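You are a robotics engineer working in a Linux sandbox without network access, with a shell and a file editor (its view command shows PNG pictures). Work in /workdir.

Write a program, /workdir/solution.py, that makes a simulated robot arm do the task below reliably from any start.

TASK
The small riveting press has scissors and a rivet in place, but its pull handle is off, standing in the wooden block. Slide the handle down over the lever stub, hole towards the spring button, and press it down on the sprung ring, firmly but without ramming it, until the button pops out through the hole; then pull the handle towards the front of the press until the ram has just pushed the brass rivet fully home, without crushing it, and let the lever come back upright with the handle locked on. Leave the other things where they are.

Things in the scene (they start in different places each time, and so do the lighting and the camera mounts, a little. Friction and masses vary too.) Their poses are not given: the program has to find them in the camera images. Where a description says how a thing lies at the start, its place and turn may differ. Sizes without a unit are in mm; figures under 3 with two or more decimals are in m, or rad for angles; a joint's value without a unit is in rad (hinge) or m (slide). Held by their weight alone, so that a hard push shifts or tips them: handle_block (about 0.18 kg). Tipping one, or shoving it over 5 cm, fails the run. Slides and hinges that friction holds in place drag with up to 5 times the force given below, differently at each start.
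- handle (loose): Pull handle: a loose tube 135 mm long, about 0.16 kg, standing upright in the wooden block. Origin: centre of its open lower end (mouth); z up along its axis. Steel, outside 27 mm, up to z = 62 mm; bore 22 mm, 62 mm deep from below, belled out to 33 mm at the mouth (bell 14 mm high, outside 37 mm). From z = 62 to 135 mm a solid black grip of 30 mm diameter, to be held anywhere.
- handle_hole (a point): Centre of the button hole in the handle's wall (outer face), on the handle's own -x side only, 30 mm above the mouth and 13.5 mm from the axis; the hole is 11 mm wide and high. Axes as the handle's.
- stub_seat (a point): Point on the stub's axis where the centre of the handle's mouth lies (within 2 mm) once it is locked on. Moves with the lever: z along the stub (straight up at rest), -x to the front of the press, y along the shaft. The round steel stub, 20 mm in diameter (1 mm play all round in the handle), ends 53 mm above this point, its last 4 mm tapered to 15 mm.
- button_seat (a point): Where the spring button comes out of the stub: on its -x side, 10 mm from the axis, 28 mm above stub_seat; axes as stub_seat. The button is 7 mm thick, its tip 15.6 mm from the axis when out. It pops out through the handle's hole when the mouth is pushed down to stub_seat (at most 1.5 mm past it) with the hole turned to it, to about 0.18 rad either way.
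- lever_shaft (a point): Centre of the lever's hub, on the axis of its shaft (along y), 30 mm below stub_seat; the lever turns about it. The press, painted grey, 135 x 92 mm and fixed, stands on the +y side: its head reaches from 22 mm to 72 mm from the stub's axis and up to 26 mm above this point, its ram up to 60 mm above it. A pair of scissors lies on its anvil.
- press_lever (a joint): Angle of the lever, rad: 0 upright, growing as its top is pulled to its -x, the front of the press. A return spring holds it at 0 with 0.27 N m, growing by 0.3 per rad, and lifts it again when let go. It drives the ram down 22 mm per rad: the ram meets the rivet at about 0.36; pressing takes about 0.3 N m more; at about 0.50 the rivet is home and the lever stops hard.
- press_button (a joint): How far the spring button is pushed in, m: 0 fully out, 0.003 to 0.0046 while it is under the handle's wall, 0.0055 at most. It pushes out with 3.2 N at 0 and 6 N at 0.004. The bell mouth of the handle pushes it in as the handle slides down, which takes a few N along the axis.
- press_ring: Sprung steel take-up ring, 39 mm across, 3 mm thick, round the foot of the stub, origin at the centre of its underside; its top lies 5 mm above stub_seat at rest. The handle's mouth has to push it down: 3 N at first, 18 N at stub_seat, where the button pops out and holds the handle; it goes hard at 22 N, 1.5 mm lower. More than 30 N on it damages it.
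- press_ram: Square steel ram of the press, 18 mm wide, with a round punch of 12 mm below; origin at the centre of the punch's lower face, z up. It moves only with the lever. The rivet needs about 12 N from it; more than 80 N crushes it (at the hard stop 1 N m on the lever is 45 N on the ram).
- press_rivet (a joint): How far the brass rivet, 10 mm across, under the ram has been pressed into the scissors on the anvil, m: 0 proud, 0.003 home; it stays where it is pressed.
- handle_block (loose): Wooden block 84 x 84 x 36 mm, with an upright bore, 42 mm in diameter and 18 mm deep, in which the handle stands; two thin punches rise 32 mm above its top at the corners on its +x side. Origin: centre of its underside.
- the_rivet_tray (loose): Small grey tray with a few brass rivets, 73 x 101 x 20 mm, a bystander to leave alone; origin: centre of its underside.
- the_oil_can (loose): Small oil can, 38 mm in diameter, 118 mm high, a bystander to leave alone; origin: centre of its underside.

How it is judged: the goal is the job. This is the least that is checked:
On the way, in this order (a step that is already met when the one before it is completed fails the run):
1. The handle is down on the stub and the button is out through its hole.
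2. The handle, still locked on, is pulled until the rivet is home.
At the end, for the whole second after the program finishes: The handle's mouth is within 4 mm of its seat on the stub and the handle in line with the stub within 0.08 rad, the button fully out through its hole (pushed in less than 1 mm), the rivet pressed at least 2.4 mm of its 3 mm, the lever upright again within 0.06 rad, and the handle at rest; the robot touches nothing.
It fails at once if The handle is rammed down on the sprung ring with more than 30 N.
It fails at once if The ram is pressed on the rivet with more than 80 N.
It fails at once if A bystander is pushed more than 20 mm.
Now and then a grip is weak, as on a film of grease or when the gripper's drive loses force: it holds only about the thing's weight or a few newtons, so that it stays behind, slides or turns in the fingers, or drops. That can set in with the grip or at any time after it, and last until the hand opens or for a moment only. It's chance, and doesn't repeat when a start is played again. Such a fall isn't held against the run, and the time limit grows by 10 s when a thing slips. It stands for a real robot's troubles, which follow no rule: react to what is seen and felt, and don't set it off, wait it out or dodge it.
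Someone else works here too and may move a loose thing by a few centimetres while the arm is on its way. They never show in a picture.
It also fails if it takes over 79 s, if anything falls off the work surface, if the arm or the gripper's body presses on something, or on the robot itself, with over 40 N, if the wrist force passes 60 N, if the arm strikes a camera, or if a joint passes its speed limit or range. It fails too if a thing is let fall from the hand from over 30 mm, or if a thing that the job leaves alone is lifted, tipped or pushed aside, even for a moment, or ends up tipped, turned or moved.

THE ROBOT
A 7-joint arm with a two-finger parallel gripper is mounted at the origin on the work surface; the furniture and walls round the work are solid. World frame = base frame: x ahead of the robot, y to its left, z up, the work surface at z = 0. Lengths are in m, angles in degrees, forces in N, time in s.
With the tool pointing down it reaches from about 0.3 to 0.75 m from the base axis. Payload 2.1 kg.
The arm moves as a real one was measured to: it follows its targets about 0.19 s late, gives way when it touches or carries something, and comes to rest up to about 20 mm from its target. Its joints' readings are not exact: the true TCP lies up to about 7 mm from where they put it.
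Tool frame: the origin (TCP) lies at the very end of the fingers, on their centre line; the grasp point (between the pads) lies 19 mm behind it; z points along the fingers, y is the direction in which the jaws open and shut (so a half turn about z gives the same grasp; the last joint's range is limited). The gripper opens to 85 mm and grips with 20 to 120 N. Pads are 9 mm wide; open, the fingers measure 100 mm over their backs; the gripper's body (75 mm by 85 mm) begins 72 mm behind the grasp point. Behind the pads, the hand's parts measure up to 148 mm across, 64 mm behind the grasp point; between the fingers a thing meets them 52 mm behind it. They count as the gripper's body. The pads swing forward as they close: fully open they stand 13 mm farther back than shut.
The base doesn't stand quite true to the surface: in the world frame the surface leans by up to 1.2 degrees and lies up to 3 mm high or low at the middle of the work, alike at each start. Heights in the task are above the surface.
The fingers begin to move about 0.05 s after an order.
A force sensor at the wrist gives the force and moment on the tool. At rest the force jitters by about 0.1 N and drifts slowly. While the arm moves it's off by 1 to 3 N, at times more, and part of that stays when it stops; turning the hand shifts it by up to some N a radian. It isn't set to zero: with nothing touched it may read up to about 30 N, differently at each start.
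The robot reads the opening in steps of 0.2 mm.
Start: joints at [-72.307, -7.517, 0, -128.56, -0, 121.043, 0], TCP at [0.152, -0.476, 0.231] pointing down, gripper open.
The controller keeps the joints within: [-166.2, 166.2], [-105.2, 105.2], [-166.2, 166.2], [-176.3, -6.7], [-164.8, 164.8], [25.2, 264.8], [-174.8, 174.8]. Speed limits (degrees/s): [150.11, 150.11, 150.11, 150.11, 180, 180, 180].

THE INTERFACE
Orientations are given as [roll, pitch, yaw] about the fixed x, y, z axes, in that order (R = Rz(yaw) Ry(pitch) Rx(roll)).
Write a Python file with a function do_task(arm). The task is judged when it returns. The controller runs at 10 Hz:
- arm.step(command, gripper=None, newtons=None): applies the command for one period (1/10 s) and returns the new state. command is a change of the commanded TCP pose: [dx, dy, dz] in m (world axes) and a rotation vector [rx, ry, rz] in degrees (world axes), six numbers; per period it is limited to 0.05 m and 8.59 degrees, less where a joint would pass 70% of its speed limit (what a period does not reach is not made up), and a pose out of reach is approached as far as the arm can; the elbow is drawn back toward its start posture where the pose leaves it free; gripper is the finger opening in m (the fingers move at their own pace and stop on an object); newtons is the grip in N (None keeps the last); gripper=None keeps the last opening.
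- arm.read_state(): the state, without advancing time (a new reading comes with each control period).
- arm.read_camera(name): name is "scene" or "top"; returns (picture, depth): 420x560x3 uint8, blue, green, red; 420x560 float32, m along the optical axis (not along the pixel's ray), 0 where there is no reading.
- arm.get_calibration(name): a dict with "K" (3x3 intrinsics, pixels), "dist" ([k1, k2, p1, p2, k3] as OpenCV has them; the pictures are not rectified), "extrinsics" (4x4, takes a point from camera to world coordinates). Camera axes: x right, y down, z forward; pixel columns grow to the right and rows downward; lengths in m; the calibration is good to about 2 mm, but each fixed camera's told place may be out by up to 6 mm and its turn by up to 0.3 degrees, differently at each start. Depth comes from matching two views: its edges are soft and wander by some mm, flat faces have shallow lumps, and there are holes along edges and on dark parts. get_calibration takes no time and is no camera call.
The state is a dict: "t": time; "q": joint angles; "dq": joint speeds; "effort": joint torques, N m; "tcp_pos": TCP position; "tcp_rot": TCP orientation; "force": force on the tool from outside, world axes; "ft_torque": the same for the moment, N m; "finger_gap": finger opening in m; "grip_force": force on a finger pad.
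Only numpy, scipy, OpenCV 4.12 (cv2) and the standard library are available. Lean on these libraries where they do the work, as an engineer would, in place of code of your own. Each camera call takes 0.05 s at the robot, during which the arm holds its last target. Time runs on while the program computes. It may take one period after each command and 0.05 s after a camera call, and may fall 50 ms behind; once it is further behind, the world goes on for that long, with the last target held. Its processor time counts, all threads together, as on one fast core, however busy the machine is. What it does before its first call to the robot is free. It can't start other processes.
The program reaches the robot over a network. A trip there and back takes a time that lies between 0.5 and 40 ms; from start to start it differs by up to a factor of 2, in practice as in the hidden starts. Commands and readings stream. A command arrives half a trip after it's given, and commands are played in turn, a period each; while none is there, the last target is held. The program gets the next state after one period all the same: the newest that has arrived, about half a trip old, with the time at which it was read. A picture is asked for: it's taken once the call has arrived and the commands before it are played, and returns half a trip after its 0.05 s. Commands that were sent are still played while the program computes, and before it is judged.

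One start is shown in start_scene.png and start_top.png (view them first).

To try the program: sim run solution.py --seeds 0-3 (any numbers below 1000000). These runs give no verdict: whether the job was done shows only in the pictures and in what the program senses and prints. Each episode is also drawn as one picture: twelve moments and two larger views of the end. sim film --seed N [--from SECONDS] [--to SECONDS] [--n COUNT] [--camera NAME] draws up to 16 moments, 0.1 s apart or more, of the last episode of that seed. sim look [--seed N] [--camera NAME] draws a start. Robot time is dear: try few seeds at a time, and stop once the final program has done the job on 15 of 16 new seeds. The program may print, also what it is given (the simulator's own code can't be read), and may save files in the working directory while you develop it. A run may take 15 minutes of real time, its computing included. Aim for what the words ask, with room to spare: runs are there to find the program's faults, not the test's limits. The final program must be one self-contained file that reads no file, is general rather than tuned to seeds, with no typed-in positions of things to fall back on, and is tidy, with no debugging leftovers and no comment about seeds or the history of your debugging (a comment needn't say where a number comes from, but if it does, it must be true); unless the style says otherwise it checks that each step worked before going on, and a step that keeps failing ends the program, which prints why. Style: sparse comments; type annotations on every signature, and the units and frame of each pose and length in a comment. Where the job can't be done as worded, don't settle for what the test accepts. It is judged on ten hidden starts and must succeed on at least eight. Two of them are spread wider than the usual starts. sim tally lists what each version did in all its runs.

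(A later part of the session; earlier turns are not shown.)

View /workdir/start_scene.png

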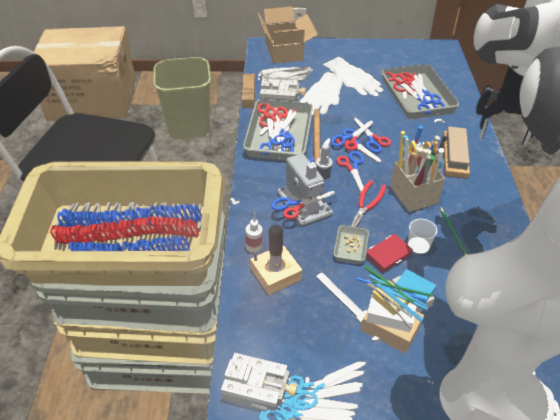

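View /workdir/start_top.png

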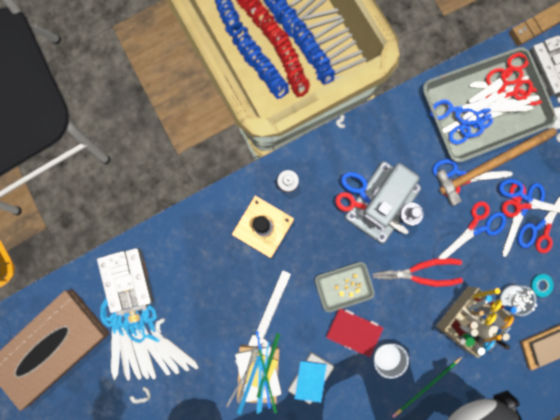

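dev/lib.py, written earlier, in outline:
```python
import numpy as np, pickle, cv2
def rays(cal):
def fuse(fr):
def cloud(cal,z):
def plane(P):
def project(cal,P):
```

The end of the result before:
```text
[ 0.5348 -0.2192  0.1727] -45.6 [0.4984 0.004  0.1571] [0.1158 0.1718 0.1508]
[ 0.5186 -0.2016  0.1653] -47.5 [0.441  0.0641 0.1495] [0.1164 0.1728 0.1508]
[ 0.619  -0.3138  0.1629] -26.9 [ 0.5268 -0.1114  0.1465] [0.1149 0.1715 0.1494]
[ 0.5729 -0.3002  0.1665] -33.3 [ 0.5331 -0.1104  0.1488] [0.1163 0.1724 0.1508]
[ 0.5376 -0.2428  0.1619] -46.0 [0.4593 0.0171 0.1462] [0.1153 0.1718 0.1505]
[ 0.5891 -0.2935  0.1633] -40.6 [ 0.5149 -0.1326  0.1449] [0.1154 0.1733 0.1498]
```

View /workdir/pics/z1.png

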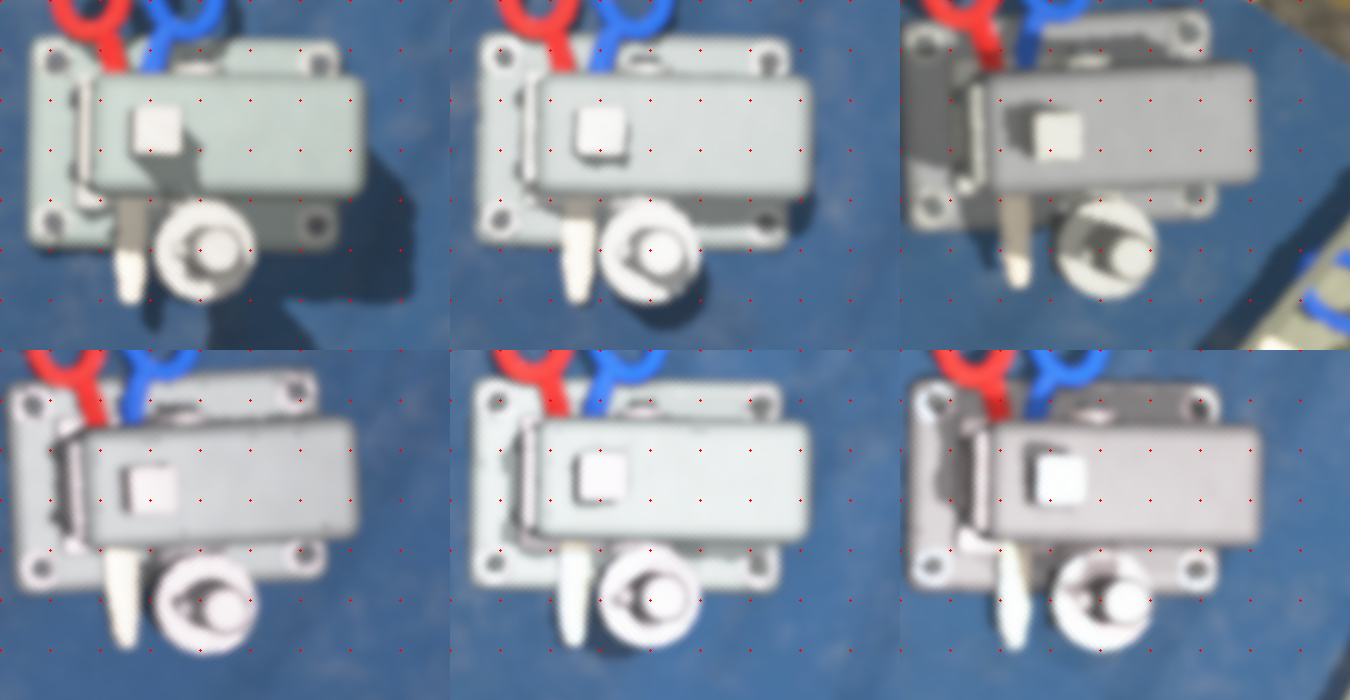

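```bash
cd /workdir; (cat dev/lib.py; cat <<'E'
from scipy.spatial.transform import Rotation as Ro
def do_task(arm):
    log=[]; shots={}
    cal={c:arm.get_calibration(c) for c in ("top","scene")}
    im,z=fuse([arm.read_camera("top") for _ in range(3)]); P=cloud(cal["top"],z); pl=plane(P); stub,yaw,hd=coarse(im,P,pl)[:3]
    shots["top0"]=([arm.read_camera("top") for _ in range(3)],arm.read_state())
    shots["scene0"]=([arm.read_camera("scene") for _ in range(3)],arm.read_state())
    cp=np.array([.152,-.476,.231]); cR=Ro.from_euler("xyz",[180,0,-72.307],degrees=True)
    def step(p,R,g=None):
        nonlocal cp,cR
        s=arm.step(np.r_[p-cp,(R*cR.inv()).as_rotvec(degrees=True)],g); cp,cR=p.copy(),R
        log.append(dict(s,cp=cp,cR=cR.as_quat())); return s
    def move(p,R,n,g=None,hold=0):
        p0,R0=cp.copy(),cR; rv=(R*R0.inv()).as_rotvec()
        for i in range(1,n+1):
            a=i/n; a=a*a*(3-2*a); step(p0+a*(p-p0),Ro.from_rotvec(a*rv)*R0,g)
        for i in range(hold): step(cp,cR)
    down=lambda y:Ro.from_euler("xyz",[180,0,y],degrees=True)
    def shot(n): shots[n]=([arm.read_camera("scene") for _ in range(3)],arm.read_state())
    move(np.array([.3,-.35,.32]),down(-60),10)
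    v=np.degrees(np.arctan2(*(hd[:2]-cal["scene"]["extrinsics"][:2,3])[::-1]))
    p=hd+[0,0,.04]
    move(p+[0,0,.08],down(v),18); move(p,down(v),8,hold=15); shot("a")
    shots["topa"]=([arm.read_camera("top") for _ in range(1)],arm.read_state())
    move(p,down(v),1,g=0.,hold=10); shot("b")
    move(p,down(v+90),20,hold=8); shot("c")
    move(p,down(v+90),1,g=0.085,hold=10); shot("d")
    for ax in range(3):
        e=np.eye(3)[ax]
        move(p+e*.02,cR,1,hold=8); move(p,cR,1,hold=8)
        for i in range(1,16): step(p+e*.001*i,cR)
        for i in range(14,-1,-1): step(p+e*.001*i,cR)
        move(p,cR,1,hold=4)
    pickle.dump((cal,log,shots,hd),open("/workdir/data/e1.pkl","wb"))
E
) > dev/e1.py; sim run dev/e1.py --seeds 0; cat > dev/v5.py <<'E'
from lib import *
from scipy.spatial.transform import Rotation as Ro
np.set_printoptions(suppress=True,linewidth=200,precision=1)
cal,log,shots,hd=pickle.load(open("data/e1.pkl","rb"))
for i,s in enumerate(log):
    if i>30: print(i,round(s["t"],2),((s["cp"]-hd)*1e3),(s["tcp_pos"]-hd)*1e3,(Ro.from_euler("xyz",s["tcp_rot"],degrees=True)*Ro.from_quat(s["cR"]).inv()).as_rotvec(degrees=True),s["force"]-log[0]["force"],round(s["finger_gap"]*1e3))
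u=project(cal["scene"],hd).astype(int); r=[];r2=[]
for k in "abcd":
    im,z=fuse(shots[k][0]); sl=np.s_[u[1]-110:u[1]+60,u[0]-50:u[0]+50]
    im=im.astype(np.uint8)
    r.append(cv2.resize(im[sl],None,fx=4.5,fy=4.5,interpolation=cv2.INTER_CUBIC))
    v=cv2.applyColorMap(np.clip((np.nan_to_num(z[sl])-.9)/.3*255,0,255).astype(np.uint8),cv2.COLORMAP_TURBO)
    r2.append(cv2.resize(v,None,fx=4.5,fy=4.5,interpolation=0))
cv2.imwrite("pics/z1.png",np.vstack([np.hstack(r),np.hstack(r2)]))
cv2.imwrite("pics/z2.png",np.hstack([shots["a"][0][0][0],shots["topa"][0][0][0]]))
E
python3 dev/v5.py
```

View /workdir/pics/z1.png

View /workdir/pics/z2.png

```text
seed 0: ran (29.29 s, 0.06 s of it while the program computed)
  peaks (forces smoothed over 0.04 s; joint_speed as a share of its limit): {'wrist_N': 1.59, 'joint_speed': 0.36}
seed 0 drawn, picture: /workdir/pics/film_7_0.png
1 run
31 4.03 [ 0. -0. 80.] [ -2.3   0.6 106.8] [0.4 0.7 0.9] [-2.9  1.2  1. ] 85
32 4.12 [ 0.   0.  65.3] [-0.  -0.  97.3] [0.5 0.6 0.8] [-2.3 -1.4  0.4] 85
33 4.22 [ 0.   0.  52.5] [ 0.8 -0.2 83.3] [0.6 0.6 0.8] [-2.  -1.2  0.9] 85
34 4.33 [ 0.   0.  43.4] [ 0.6 -0.1 67.5] [0.6 0.7 0.8] [-3.5  0.3  0.1] 85
35 4.42 [ 0.  0. 40.] [-0.2  0.2 53. ] [0.7 0.9 0.8] [-3.5  0.3 -0.7] 85
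36 4.53 [ 0.  0. 40.] [-1.   0.5 42.1] [0.7 1.1 0.8] [-2.2  1.1 -1. ] 85
37 4.62 [ 0.  0. 40.] [-1.4  0.7 36.3] [0.8 1.3 0.8] [-2.4 -0.1 -0.7] 85
38 4.72 [ 0.  0. 40.] [-1.3  0.7 34.8] [0.8 1.4 0.8] [-2.4  0.4 -0.1] 85
39 4.83 [ 0.  0. 40.] [-1.1  0.5 35.3] [0.8 1.4 0.8] [-2.6  0.3 -0.3] 85
40 4.92 [ 0.  0. 40.] [-1.   0.5 35.9] [0.8 1.3 0.8] [-2.6  0.4  0.1] 85
41 5.03 [ 0.  0. 40.] [-0.9  0.6 36.5] [0.8 1.3 0.8] [-2.8  0.3 -0.3] 85
42 5.12 [ 0.  0. 40.] [-0.8  0.6 37. ] [0.7 1.2 0.8] [-3.3  0.1 -0.3] 85
43 5.22 [ 0.  0. 40.] [-0.7  0.5 37.4] [0.7 1.2 0.8] [-2.6 -0.1  0.1] 85
44 5.33 [ 0.  0. 40.] [-0.7  0.5 37.8] [0.7 1.1 0.8] [-2.6  0.2 -0.3] 85
45 5.42 [ 0.  0. 40.] [-0.6  0.4 38. ] [0.7 1.1 0.8] [-2.7  0.2 -0. ] 85
46 5.53 [ 0.  0. 40.] [-0.7  0.3 38.1] [0.7 1.1 0.8] [-2.7  0.   0. ] 85
47 5.62 [ 0.  0. 40.] [-0.8  0.3 38. ] [0.7 1.1 0.8] [-2.8  0.4  0. ] 85
48 5.72 [ 0.  0. 40.] [-0.8  0.3 38. ] [0.6 1.2 0.8] [-2.5 -0.   0.1] 85
49 5.83 [ 0.  0. 40.] [-0.9  0.2 37.9] [0.6 1.2 0.8] [-2.6  0.1 -0.1] 85
50 5.92 [ 0.  0. 40.] [-0.9  0.2 37.9] [0.6 1.2 0.8] [-2.4  0.3  0. ] 85
51 6.38 [ 0.  0. 40.] [-1.   0.3 37.8] [0.6 1.2 0.8] [-2.2  0.4 -0.5] 84
52 6.47 [ 0.  0. 40.] [-1.   0.2 37.8] [0.6 1.2 0.8] [-2.5  0.6 -0.1] 69
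53 6.58 [ 0.  0. 40.] [-1.   0.1 37.8] [0.6 1.2 0.8] [-2.6  0.3 -0.3] 54
54 6.67 [ 0.  0. 40.] [-1.   0.1 37.9] [0.6 1.2 0.8] [-2.5  0.4 -0.1] 40
55 6.78 [ 0.  0. 40.] [-1.1  0.  37.9] [0.6 1.2 0.8] [-2.5  0.3 -0.2] 25
56 6.88 [ 0.  0. 40.] [-1.1  0.  37.9] [0.6 1.2 0.8] [-2.6  0.4 -0.2] 10
57 6.97 [ 0.  0. 40.] [-1.1  0.  37.8] [0.6 1.2 0.8] [-2.6  0.6 -0.1] 0
58 7.08 [ 0.  0. 40.] [-1.1 -0.  37.8] [0.6 1.2 0.8] [-2.6  0.5 -0.1] 0
59 7.17 [ 0.  0. 40.] [-1.1 -0.  37.8] [0.6 1.2 0.8] [-2.7  0.7 -0.2] 0
60 7.28 [ 0.  0. 40.] [-1.1 -0.1 37.8] [0.6 1.2 0.8] [-2.5  0.6 -0.3] 0
61 7.38 [ 0.  0. 40.] [-1.1 -0.1 37.8] [0.6 1.2 0.8] [-2.3  0.5 -0.2] 0
62 7.73 [ 0.  0. 40.] [-1.1 -0.  37.8] [0.6 1.2 0.2] [-2.4  0.7 -0.1] 0
63 7.83 [ 0.  0. 40.] [-1.  -0.1 37.8] [ 0.5  1.2 -1.7] [-2.4  0.6  0. ] 0
64 7.93 [ 0.  0. 40.] [-1.  -0.2 37.8] [ 0.3  1.2 -4.4] [-2.3  0.8 -0.1] 0
65 8.03 [ 0.  0. 40.] [-1.1  0.2 37.8] [ 0.1  1.2 -7.2] [-2.8  0.1 -0.3] 0
66 8.13 [ 0.  0. 40.] [-1.2  0.8 37.8] [ 0.1  1.2 -9.4] [-3.5 -0.  -0.2] 0
67 8.23 [ 0.  0. 40.] [-1.2  0.9 37.9] [  0.1   1.2 -11.1] [-3.9  0.1  0.8] 0
68 8.33 [ 0.  0. 40.] [-1.1  0.5 37.9] [  0.1   1.2 -12.6] [-4.1 -1.7  0.9] 0
69 8.43 [ 0.  0. 40.] [-1.   0.2 37.9] [  0.1   1.2 -13.7] [-5.8 -1.2  0.2] 0
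70 8.53 [ 0.  0. 40.] [-0.9 -0.1 37.9] [  0.1   1.2 -14.6] [-5.6  0.2 -0.7] 0
71 8.63 [ 0.  0. 40.] [-0.9 -0.1 37.9] [  0.1   1.2 -15.1] [-6.2 -2.8 -1. ] 0
72 8.73 [ 0.  0. 40.] [-0.9 -0.1 37.9] [  0.1   1.2 -15.4] [-5.9 -1.5  0.8] 0
73 8.83 [ 0.  0. 40.] [-0.9 -0.1 37.9] [  0.1   1.2 -15.3] [-8.1 -2.3 -0.8] 0
74 8.93 [ 0.  0. 40.] [-0.9 -0.1 37.9] [  0.1   1.2 -15. ] [-10.4  -3.3   0.5] 0
75 9.03 [ 0.  0. 40.] [-0.9 -0.1 37.9] [  0.2   1.2 -14.4] [-8.9 -5.1  2. ] 0
76 9.13 [ 0.  0. 40.] [-0.9 -0.1 37.9] [  0.2   1.2 -13.5] [-8.9 -5.2  0.8] 0
77 9.23 [ 0.  0. 40.] [-0.9 -0.1 37.9] [  0.2   1.2 -12.3] [-9.9 -5.4 -0.5] 0
78 9.33 [ 0.  0. 40.] [-0.9 -0.1 37.8] [  0.2   1.2 -10.8] [-9.  -6.5 -0.5] 0
79 9.43 [ 0.  0. 40.] [-0.9 -0.  37.8] [ 0.2  1.2 -9. ] [-10.   -6.5   0.9] 0
80 9.53 [ 0.  0. 40.] [-0.9  0.  37.8] [ 0.2  1.2 -6.9] [-9.4 -7.6 -0.3] 0
81 9.63 [ 0.  0. 40.] [-1.   0.1 37.8] [ 0.2  1.2 -4.6] [-9.1 -8.4  0.3] 0
82 9.73 [ 0.  0. 40.] [-1.   0.2 37.8] [ 0.2  1.2 -2.6] [-9.7 -8.5 -0.2] 0
83 9.83 [ 0.  0. 40.] [-1.   0.3 37.8] [ 0.2  1.2 -1.7] [-9.7 -8.5  0.4] 0
84 9.93 [ 0.  0. 40.] [-1.   0.3 37.8] [ 0.2  1.2 -1.3] [-10.1  -8.5   0.3] 0
85 10.03 [ 0.  0. 40.] [-1.   0.3 37.8] [ 0.2  1.2 -1.2] [-9.9 -8.6  0.1] 0
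86 10.13 [ 0.  0. 40.] [-1.   0.3 37.8] [ 0.2  1.2 -1.1] [-9.8 -8.7  0.2] 0
87 10.23 [ 0.  0. 40.] [-1.   0.3 37.8] [ 0.2  1.2 -1.1] [-9.9 -8.7  0.4] 0
88 10.33 [ 0.  0. 40.] [-1.   0.3 37.8] [ 0.2  1.2 -1.1] [-9.8 -8.7  0.2] 0
89 10.43 [ 0.  0. 40.] [-1.   0.3 37.8] [ 0.2  1.2 -1. ] [-9.8 -8.8  0.3] 0
90 10.8 [ 0.  0. 40.] [-1.   0.3 37.8] [ 0.2  1.2 -1. ] [-9.9 -8.7  0.3] 1
91 10.9 [ 0.  0. 40.] [-1.   0.3 37.8] [ 0.2  1.2 -1. ] [-9.8 -8.6  0.5] 16
92 11.0 [ 0.  0. 40.] [-1.   0.3 37.8] [ 0.2  1.2 -1. ] [-9.7 -8.6  0.2] 31
93 11.1 [ 0.  0. 40.] [-1.   0.3 37.8] [ 0.2  1.2 -1. ] [-9.9 -8.9  0.5] 46
94 11.2 [ 0.  0. 40.] [-1.   0.3 37.8] [ 0.2  1.2 -1. ] [-9.8 -8.7  0.4] 61
95 11.3 [ 0.  0. 40.] [-1.   0.3 37.7] [ 0.2  1.2 -1. ] [-9.9 -8.7  0.5] 76
96 11.4 [ 0.  0. 40.] [-1.   0.3 37.7] [ 0.2  1.2 -1. ] [-10.   -8.8   0.3] 85
97 11.5 [ 0.  0. 40.] [-1.   0.3 37.7] [ 0.2  1.2 -1. ] [-10.   -8.6   0.1] 85
98 11.6 [ 0.  0. 40.] [-1.   0.3 37.7] [ 0.2  1.2 -1. ] [-10.   -8.7   0.2] 85
99 11.7 [ 0.  0. 40.] [-1.   0.3 37.7] [ 0.2  1.2 -1. ] [-10.   -8.7   0.1] 85
100 11.8 [ 0.  0. 40.] [-1.   0.3 37.7] [ 0.2  1.2 -1. ] [-9.8 -8.6  0.3] 85
101 12.16 [20.  0. 40.] [-1.   0.3 37.7] [ 0.2  1.2 -1. ] [-9.9 -8.5  0.1] 85
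102 12.26 [20.  0. 40.] [ 0.8  0.5 37.6] [ 0.2  1.  -0.9] [-11.1  -7.6  -0.1] 85
103 12.36 [20.  0. 40.] [ 6.3  1.2 37.6] [ 0.2  0.7 -0.9] [-9.4 -7.8 -0.3] 85
104 12.46 [20.  0. 40.] [10.7  1.7 36.6] [ 0.2  0.8 -0.8] [-10.2  -8.    0.4] 85
105 12.56 [20.  0. 40.] [13.   1.9 35. ] [ 0.2  1.  -0.8] [-9.7 -7.8 -0. ] 85
106 12.66 [20.  0. 40.] [13.9  1.8 34. ] [ 0.1  1.1 -0.8] [-9.5 -8.6  0.1] 85
107 12.76 [20.  0. 40.] [14.1  1.7 33.7] [ 0.1  1.1 -0.8] [-9.8 -8.4  0.2] 85
108 12.86 [20.  0. 40.] [14.3  1.6 33.8] [ 0.1  1.1 -0.8] [-9.8 -8.5 -0. ] 85
109 12.96 [20.  0. 40.] [14.4  1.5 33.9] [ 0.1  1.1 -0.8] [-9.6 -8.7  0.3] 85
110 13.06 [ 0.  0. 40.] [14.5  1.4 33.9] [ 0.1  1.1 -0.8] [-9.6 -8.6  0.1] 85
111 13.16 [ 0.  0. 40.] [14.1  1.4 33.7] [ 0.1  1.1 -0.8] [-8.6 -8.6  0.8] 85
112 13.26 [ 0.  0. 40.] [10.5  1.6 32.4] [ 0.1  1.3 -0.7] [-10.1  -8.4  -0.3] 85
113 13.36 [ 0.  0. 40.] [ 7.   1.7 31.9] [ 0.1  1.4 -0.7] [-9.8 -8.6 -0.1] 85
114 13.46 [ 0.  0. 40.] [ 5.3  1.8 32.3] [ 0.1  1.3 -0.6] [-10.4  -8.1   0.5] 85
115 13.56 [ 0.  0. 40.] [ 4.7  1.7 32.9] [ 0.1  1.3 -0.6] [-10.2  -8.5   0.1] 85
116 13.66 [ 0.  0. 40.] [ 4.6  1.7 33.2] [ 0.1  1.2 -0.6] [-9.8 -8.9  0. ] 85
117 13.76 [ 0.  0. 40.] [ 4.6  1.8 33.2] [ 0.1  1.2 -0.6] [-9.8 -8.7 -0.1] 85
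118 13.86 [ 0.  0. 40.] [ 4.5  1.8 33.2] [ 0.1  1.2 -0.6] [-10.   -8.8  -0. ] 85
119 13.96 [ 1.  0. 40.] [ 4.5  1.8 33.2] [ 0.1  1.2 -0.6] [-10.2  -8.6   0.4] 85
120 14.06 [ 2.  0. 40.] [ 4.5  1.9 33.2] [ 0.1  1.2 -0.6] [-9.9 -8.5  0.1] 85
121 14.16 [ 3.  0. 40.] [ 4.5  1.8 33.2] [ 0.1  1.2 -0.6] [-9.8 -8.5  0.1] 85
122 14.26 [ 4.  0. 40.] [ 4.5  1.7 33.2] [ 0.1  1.2 -0.6] [-10.   -8.6  -0. ] 85
123 14.36 [ 5.  0. 40.] [ 4.5  1.5 33.2] [ 0.1  1.2 -0.6] [-10.   -8.6  -0.1] 85
124 14.46 [ 6.  0. 40.] [ 4.6  1.4 33.2] [ 0.1  1.2 -0.7] [-9.8 -8.8  0. ] 85
125 14.56 [ 7.  0. 40.] [ 4.6  1.2 33.2] [ 0.1  1.2 -0.7] [-10.   -8.9   0.2] 85
126 14.66 [ 8.  0. 40.] [ 4.6  1.1 33.2] [ 0.1  1.2 -0.7] [-10.1  -8.8  -0.1] 85
127 14.76 [ 9.  0. 40.] [ 4.6  1.  33.2] [ 0.1  1.2 -0.7] [-9.9 -8.7 -0.2] 85
128 14.86 [10.  0. 40.] [ 4.6  0.8 33.2] [ 0.1  1.2 -0.7] [-10.   -8.8  -0.2] 85
129 14.96 [11.  0. 40.] [ 4.7  0.7 33.2] [ 0.1  1.2 -0.7] [-9.9 -8.6  0. ] 85
130 15.06 [12.  0. 40.] [ 4.9  0.6 33.3] [ 0.1  1.2 -0.7] [-10.   -8.4   0.1] 85
131 15.16 [13.  0. 40.] [ 5.4  0.6 33.7] [ 0.1  1.1 -0.8] [-10.4  -8.5  -0.1] 85
132 15.26 [14.  0. 40.] [ 6.   0.5 34.2] [ 0.1  1.1 -0.8] [-10.1  -8.8  -0. ] 85
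133 15.36 [15.  0. 40.] [ 6.7  0.5 34.7] [ 0.1  1.  -0.8] [-9.8 -9.  -0.3] 85
134 15.46 [14.  0. 40.] [ 7.5  0.5 35. ] [ 0.1  1.  -0.8] [-9.9 -8.3  0.2] 85
135 15.56 [13.  0. 40.] [ 8.2  0.5 35.1] [ 0.1  0.9 -0.8] [-10.   -9.2  -0.1] 85
136 15.66 [12.  0. 40.] [ 8.2  0.5 34.8] [ 0.1  1.  -0.8] [-9.3 -8.8 -0.4] 85
137 15.76 [11.  0. 40.] [ 8.2  0.6 34.8] [ 0.1  1.  -0.8] [-9.3 -8.5 -0.1] 85
138 15.86 [10.  0. 40.] [ 8.2  0.7 34.8] [ 0.1  1.  -0.8] [-9.8 -8.5 -0.2] 85
139 15.96 [ 9.  0. 40.] [ 8.1  0.8 34.8] [ 0.1  1.  -0.8] [-9.8 -8.3 -0.2] 85
140 16.06 [ 8.  0. 40.] [ 8.1  1.  34.8] [ 0.1  1.  -0.7] [-9.6 -8.5 -0.2] 85
141 16.16 [ 7.  0. 40.] [ 8.1  1.1 34.8] [ 0.1  1.  -0.7] [-9.8 -8.2 -0.1] 85
142 16.26 [ 6.  0. 40.] [ 8.1  1.2 34.8] [ 0.1  1.  -0.7] [-9.8 -8.4 -0.1] 85
143 16.36 [ 5.  0. 40.] [ 8.1  1.3 34.8] [ 0.1  1.  -0.7] [-9.9 -8.5  0.1] 85
144 16.46 [ 4.  0. 40.] [ 8.1  1.4 34.8] [ 0.1  1.  -0.7] [-9.9 -8.6  0.1] 85
145 16.56 [ 3.  0. 40.] [ 8.   1.5 34.8] [ 0.1  1.  -0.7] [-9.9 -8.5 -0.1] 85
146 16.66 [ 2.  0. 40.] [ 7.8  1.6 34.5] [ 0.   1.  -0.7] [-10.   -8.3   0.1] 85
147 16.76 [ 1.  0. 40.] [ 7.3  1.6 34.1] [ 0.   1.1 -0.6] [-10.1  -8.1  -0.1] 85
148 16.86 [ 0.  0. 40.] [ 6.6  1.6 33.5] [ 0.   1.1 -0.6] [-9.6 -8.7  0.2] 85
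149 16.96 [ 0.  0. 40.] [ 6.   1.7 33. ] [ 0.   1.2 -0.6] [-9.9 -9.2 -0.2] 85
150 17.06 [ 0.  0. 40.] [ 5.4  1.7 32.6] [-0.   1.3 -0.6] [-9.6 -8.8  0.5] 85
151 17.16 [ 0.  0. 40.] [ 5.   1.7 32.6] [-0.   1.3 -0.6] [-9.9 -8.5  0.5] 85
152 17.26 [ 0.  0. 40.] [ 4.9  1.7 32.7] [-0.   1.2 -0.6] [-9.8 -8.7  0.3] 85
153 17.36 [ 0.  0. 40.] [ 4.9  1.6 32.8] [-0.   1.2 -0.6] [-9.9 -8.9  0.1] 85
154 17.46 [ 0. 20. 40.] [ 4.9  1.6 32.8] [-0.   1.2 -0.6] [-9.8 -8.8  0. ] 85
155 17.56 [ 0. 20. 40.] [ 4.6  3.6 32.8] [-0.1  1.2 -0.3] [-10.1  -9.2  -1.5] 85
156 17.66 [ 0. 20. 40.] [ 3.5 10.5 32.8] [-0.3  1.2  0.5] [-10.7  -7.4   0.3] 85
157 17.76 [ 0. 20. 40.] [ 2.6 15.7 32.8] [-0.4  1.2  0.9] [-10.6  -8.1  -0.3] 85
158 17.86 [ 0. 20. 40.] [ 2.3 17.1 32.8] [-0.5  1.2  1. ] [-9.9 -8.1 -0.1] 85
159 17.96 [ 0. 20. 40.] [ 2.3 17.1 32.8] [-0.5  1.2  1. ] [-9.7 -9.   0. ] 85
160 18.06 [ 0. 20. 40.] [ 2.4 17.1 32.8] [-0.5  1.2  1. ] [-9.7 -8.6  0.1] 85
161 18.16 [ 0. 20. 40.] [ 2.3 17.1 32.8] [-0.5  1.2  1. ] [-9.7 -8.9  0.2] 85
162 18.26 [ 0. 20. 40.] [ 2.3 17.1 32.8] [-0.5  1.2  1. ] [-9.7 -8.9  0.2] 85
163 18.36 [ 0.  0. 40.] [ 2.3 17.1 32.8] [-0.5  1.2  1. ] [-9.7 -8.8  0.3] 85
164 18.46 [ 0.  0. 40.] [ 2.6 15.5 32.8] [-0.4  1.2  0.8] [-10.1  -7.7   0.2] 85
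165 18.56 [ 0.  0. 40.] [ 3.7  9.  32.8] [-0.2  1.2 -0. ] [-11.3  -8.8   1.4] 85
166 18.66 [ 0.  0. 40.] [ 4.6  3.3 32.8] [-0.1  1.2 -0.5] [-9.5 -9.1 -0.5] 85
167 18.76 [ 0.  0. 40.] [ 5.   1.3 32.8] [-0.1  1.2 -0.7] [-10.1  -8.9   0. ] 85
168 18.86 [ 0.  0. 40.] [ 5.   1.3 32.8] [-0.1  1.2 -0.7] [-10.   -8.2  -0.1] 85
169 18.96 [ 0.  0. 40.] [ 4.9  1.3 32.8] [-0.1  1.2 -0.7] [-9.9 -8.5  0. ] 85
170 19.06 [ 0.  0. 40.] [ 4.9  1.3 32.8] [-0.1  1.2 -0.7] [-10.   -8.9   0.1] 85
171 19.16 [ 0.  0. 40.] [ 4.9  1.3 32.8] [-0.1  1.2 -0.7] [-9.9 -8.5  0. ] 85
172 19.26 [ 0.  1. 40.] [ 4.9  1.3 32.8] [-0.1  1.2 -0.7] [-9.9 -8.5 -0.1] 85
173 19.36 [ 0.  2. 40.] [ 4.9  1.3 32.8] [-0.1  1.2 -0.7] [-10.1  -8.6  -0.4] 85
174 19.46 [ 0.  3. 40.] [ 4.9  1.3 32.8] [-0.1  1.2 -0.7] [-10.   -8.5  -0. ] 85
175 19.56 [ 0.  4. 40.] [ 4.9  1.3 32.8] [-0.1  1.2 -0.7] [-9.6 -8.6  0. ] 85
176 19.66 [ 0.  5. 40.] [ 4.9  1.7 32.8] [-0.1  1.2 -0.7] [-10.   -8.    0.2] 85
177 19.76 [ 0.  6. 40.] [ 4.8  2.3 32.8] [-0.1  1.2 -0.6] [-10.   -8.6   0.2] 85
178 19.86 [ 0.  7. 40.] [ 4.7  3.1 32.8] [-0.2  1.2 -0.5] [-10.   -8.8  -0.1] 85
179 19.96 [ 0.  8. 40.] [ 4.6  3.8 32.8] [-0.2  1.2 -0.4] [-9.9 -8.7  0.5] 85
180 20.06 [ 0.  9. 40.] [ 4.5  4.5 32.8] [-0.2  1.2 -0.3] [-9.7 -8.5 -0.1] 85
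181 20.16 [ 0. 10. 40.] [ 4.4  5.1 32.8] [-0.2  1.2 -0.2] [-9.7 -8.8  0.2] 85
182 20.26 [ 0. 11. 40.] [ 4.2  5.8 32.8] [-0.2  1.2 -0.1] [-9.7 -8.7  0.1] 85
183 20.36 [ 0. 12. 40.] [ 4.2  6.4 32.8] [-0.2  1.2 -0. ] [-10.2  -9.   -0.1] 85
184 20.46 [ 0. 13. 40.] [ 4.   7.1 32.8] [-0.3  1.2  0.1] [-9.7 -8.8 -0.1] 85
185 20.56 [ 0. 14. 40.] [ 3.9  7.9 32.8] [-0.3  1.2  0.2] [-9.4 -8.8 -0.1] 85
186 20.66 [ 0. 15. 40.] [ 3.8  8.8 32.8] [-0.3  1.2  0.3] [-9.4 -8.9 -0.4] 85
187 20.76 [ 0. 14. 40.] [ 3.6  9.6 32.8] [-0.3  1.2  0.4] [-9.9 -8.8 -0.2] 85
188 20.86 [ 0. 13. 40.] [ 3.5 10.2 32.8] [-0.3  1.2  0.5] [-9.8 -8.9  0.4] 85
189 20.96 [ 0. 12. 40.] [ 3.5 10.2 32.8] [-0.3  1.2  0.5] [-9.8 -8.7  0.2] 85
190 21.06 [ 0. 11. 40.] [ 3.5 10.2 32.8] [-0.3  1.2  0.5] [-10.   -9.    0.2] 85
191 21.16 [ 0. 10. 40.] [ 3.5 10.2 32.8] [-0.3  1.2  0.5] [-9.9 -8.9  0.1] 85
192 21.26 [ 0.  9. 40.] [ 3.5 10.2 32.8] [-0.3  1.2  0.5] [-9.9 -8.9  0.2] 85
193 21.36 [ 0.  8. 40.] [ 3.5 10.2 32.8] [-0.3  1.2  0.5] [-9.9 -8.7  0.5] 85
194 21.46 [ 0.  7. 40.] [ 3.6  9.8 32.8] [-0.3  1.2  0.5] [-10.1  -8.3  -0.1] 85
195 21.56 [ 0.  6. 40.] [ 3.7  9.2 32.8] [-0.3  1.2  0.4] [-10.   -8.4  -0.4] 85
196 21.66 [ 0.  5. 40.] [ 3.8  8.4 32.8] [-0.2  1.2  0.3] [-9.9 -8.3 -0.5] 85
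197 21.76 [ 0.  4. 40.] [ 3.9  7.7 32.8] [-0.2  1.2  0.2] [-9.6 -8.   0.2] 85
198 21.86 [ 0.  3. 40.] [ 4.1  7.  32.8] [-0.2  1.2  0.1] [-9.5 -8.8  0.4] 85
199 21.96 [ 0.  2. 40.] [ 4.2  6.3 32.8] [-0.2  1.2 -0. ] [-9.7 -8.1  0.1] 85
200 22.06 [ 0.  1. 40.] [ 4.3  5.7 32.8] [-0.2  1.2 -0.1] [-10.   -8.5   0.3] 85
201 22.16 [ 0.  0. 40.] [ 4.4  5.  32.8] [-0.2  1.2 -0.2] [-10.1  -8.4  -0.2] 85
202 22.26 [ 0.  0. 40.] [ 4.5  4.3 32.8] [-0.1  1.2 -0.3] [-10.2  -8.5   0.2] 85
203 22.36 [ 0.  0. 40.] [ 4.6  3.6 32.8] [-0.1  1.2 -0.4] [-10.   -8.1   0.2] 85
204 22.46 [ 0.  0. 40.] [ 4.6  3.3 32.8] [-0.1  1.2 -0.4] [-9.7 -8.1  0.1] 85
205 22.56 [ 0.  0. 40.] [ 4.6  3.3 32.8] [-0.1  1.2 -0.4] [-9.7 -8.4  0.1] 85
206 22.66 [ 0.  0. 40.] [ 4.6  3.3 32.8] [-0.1  1.2 -0.4] [-9.8 -8.3  0.1] 85
207 22.76 [ 0.  0. 60.] [ 4.6  3.3 32.8] [-0.1  1.2 -0.4] [-10.   -8.2   0.2] 85
208 22.86 [ 0.  0. 60.] [ 5.1  3.3 34.2] [-0.1  1.  -0.4] [-9.1 -7.9 -1.4] 85
209 22.96 [ 0.  0. 60.] [ 6.2  3.5 40. ] [-0.   0.5 -0.4] [-10.7  -8.2  -0.8] 85
210 23.06 [ 0.  0. 60.] [ 6.4  3.6 46.1] [ 0.1  0.1 -0.4] [-10.7  -9.1   1. ] 85
211 23.16 [ 0.  0. 60.] [ 6.3  3.5 50. ] [ 0.1 -0.2 -0.4] [-10.5  -8.1   0. ] 85
212 23.26 [ 0.  0. 60.] [ 6.3  3.6 51.4] [ 0.1 -0.3 -0.4] [-10.3  -8.3   0.3] 85
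213 23.36 [ 0.  0. 60.] [ 6.2  3.5 51.4] [ 0.1 -0.3 -0.4] [-9.8 -8.3 -0. ] 85
214 23.46 [ 0.  0. 60.] [ 6.2  3.5 51.4] [ 0.1 -0.3 -0.4] [-10.   -8.3  -0. ] 85
215 23.56 [ 0.  0. 60.] [ 6.2  3.5 51.4] [ 0.1 -0.3 -0.5] [-9.9 -8.4 -0. ] 85
216 23.66 [ 0.  0. 40.] [ 6.2  3.5 51.4] [ 0.1 -0.3 -0.5] [-10.1  -8.5  -0.2] 85
217 23.76 [ 0.  0. 40.] [ 5.3  3.3 50.3] [ 0.1 -0.2 -0.5] [-9.6 -7.9  1.4] 85
218 23.86 [ 0.  0. 40.] [ 1.4  2.6 44.7] [ 0.   0.5 -0.5] [-9.4 -8.2  0. ] 85
219 23.96 [ 0.  0. 40.] [-1.   2.2 39.4] [-0.1  1.  -0.5] [-9.  -8.6 -0.7] 85
220 24.06 [ 0.  0. 40.] [-1.4  2.1 36.8] [-0.1  1.2 -0.5] [-9.8 -8.5 -0.9] 85
221 24.16 [ 0.  0. 40.] [-1.5  2.1 36.1] [-0.1  1.3 -0.5] [-9.6 -8.6  0.2] 85
222 24.26 [ 0.  0. 40.] [-1.4  2.1 36.1] [-0.1  1.3 -0.5] [-9.3 -8.7  0. ] 85
223 24.36 [ 0.  0. 40.] [-1.4  2.  36.1] [-0.1  1.3 -0.5] [-9.6 -8.7  0.1] 85
224 24.46 [ 0.  0. 40.] [-1.4  2.  36.1] [-0.1  1.2 -0.5] [-9.6 -8.9  0.1] 85
225 24.56 [ 0.  0. 41.] [-1.4  2.  36.1] [-0.1  1.2 -0.5] [-9.6 -8.7  0.2] 85
226 24.66 [ 0.  0. 42.] [-1.4  2.  36.1] [-0.1  1.2 -0.5] [-9.6 -8.5  0.2] 85
227 24.76 [ 0.  0. 43.] [-1.4  2.  36.1] [-0.1  1.2 -0.5] [-9.9 -8.5  0.2] 85
228 24.86 [ 0.  0. 44.] [-1.4  2.  36.1] [-0.1  1.2 -0.5] [-9.5 -8.6  0.2] 85
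229 24.96 [ 0.  0. 45.] [-1.4  2.  36.1] [-0.1  1.2 -0.5] [-9.9 -8.6  0.1] 85
230 25.06 [ 0.  0. 46.] [-1.4  2.  36.1] [-0.1  1.3 -0.5] [-9.6 -8.7  0.3] 85
231 25.16 [ 0.  0. 47.] [-1.4  1.9 36.1] [-0.1  1.2 -0.5] [-9.7 -8.8  0.3] 85
232 25.26 [ 0.  0. 48.] [-1.4  1.9 36.1] [-0.1  1.2 -0.5] [-9.7 -8.7  0.1] 85
233 25.36 [ 0.  0. 49.] [-1.2  2.  36.4] [-0.1  1.2 -0.5] [-9.9 -8.5  0.1] 85
234 25.46 [ 0.  0. 50.] [-0.8  2.  37.1] [-0.1  1.1 -0.5] [-10.   -8.4  -0.1] 85
235 25.56 [ 0.  0. 51.] [-0.2  2.1 38. ] [-0.1  1.  -0.5] [-9.9 -8.5 -0.1] 85
236 25.66 [ 0.  0. 52.] [ 0.3  2.1 39. ] [-0.1  0.9 -0.5] [-10.   -8.3  -0.1] 85
237 25.76 [ 0.  0. 53.] [ 0.8  2.2 40. ] [-0.   0.8 -0.5] [-9.9 -8.3  0.8] 85
238 25.86 [ 0.  0. 54.] [ 1.3  2.3 40.9] [-0.   0.6 -0.5] [-10.   -8.4   0.1] 85
239 25.96 [ 0.  0. 55.] [ 1.8  2.4 41.7] [-0.   0.5 -0.5] [-9.8 -8.9  0.4] 85
240 26.06 [ 0.  0. 54.] [ 2.3  2.4 42.6] [ 0.   0.4 -0.5] [-10.2  -8.8   0.6] 85
241 26.16 [ 0.  0. 53.] [ 2.6  2.5 43.2] [ 0.   0.3 -0.5] [-9.6 -9.1 -0.4] 85
242 26.26 [ 0.  0. 52.] [ 2.6  2.5 43.3] [ 0.   0.3 -0.5] [-9.9 -8.8 -0.2] 85
243 26.36 [ 0.  0. 51.] [ 2.6  2.4 43.3] [ 0.   0.3 -0.5] [-9.9 -8.9 -0.1] 85
244 26.46 [ 0.  0. 50.] [ 2.6  2.4 43.3] [ 0.   0.3 -0.5] [-10.   -8.8  -0.2] 85
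245 26.56 [ 0.  0. 49.] [ 2.6  2.4 43.3] [ 0.   0.3 -0.5] [-10.   -8.5  -0.3] 85
246 26.66 [ 0.  0. 48.] [ 2.6  2.4 43.3] [ 0.   0.3 -0.5] [-10.   -8.7  -0.1] 85
247 26.76 [ 0.  0. 47.] [ 2.6  2.4 43.3] [ 0.   0.3 -0.5] [-10.   -9.1  -0.4] 85
248 26.86 [ 0.  0. 46.] [ 2.6  2.4 43.3] [ 0.   0.3 -0.5] [-10.1  -8.9  -0.2] 85
249 26.96 [ 0.  0. 45.] [ 2.6  2.4 43.3] [ 0.   0.3 -0.5] [-10.1  -9.   -0. ] 85
250 27.06 [ 0.  0. 44.] [ 2.5  2.3 43.1] [ 0.   0.4 -0.5] [-9.8 -8.9 -0.3] 85
251 27.16 [ 0.  0. 43.] [ 2.2  2.3 42.5] [ 0.   0.4 -0.5] [-9.9 -9.1 -0.1] 85
252 27.26 [ 0.  0. 42.] [ 1.7  2.2 41.6] [-0.   0.5 -0.5] [-9.4 -8.4 -0.4] 85
253 27.36 [ 0.  0. 41.] [ 1.2  2.1 40.7] [-0.   0.7 -0.5] [-9.9 -8.6 -0.4] 85
254 27.46 [ 0.  0. 40.] [ 0.7  2.  39.7] [-0.   0.8 -0.5] [-9.9 -8.5  0.3] 85
255 27.56 [ 0.  0. 40.] [ 0.2  1.9 38.8] [-0.1  0.9 -0.5] [-9.9 -8.5  0. ] 85
256 27.66 [ 0.  0. 40.] [-0.2  1.9 38. ] [-0.1  1.  -0.5] [-10.   -8.2   0. ] 85
257 27.76 [ 0.  0. 40.] [-0.3  1.8 37.7] [-0.1  1.1 -0.5] [-10.   -8.4  -0. ] 85
258 27.86 [ 0.  0. 40.] [-0.4  1.8 37.6] [-0.1  1.1 -0.5] [-10.1  -8.7  -0. ] 85
259 27.96 [ 0.  0. 40.] [-0.4  1.8 37.6] [-0.1  1.1 -0.5] [-10.2  -8.7  -0.1] 85
```

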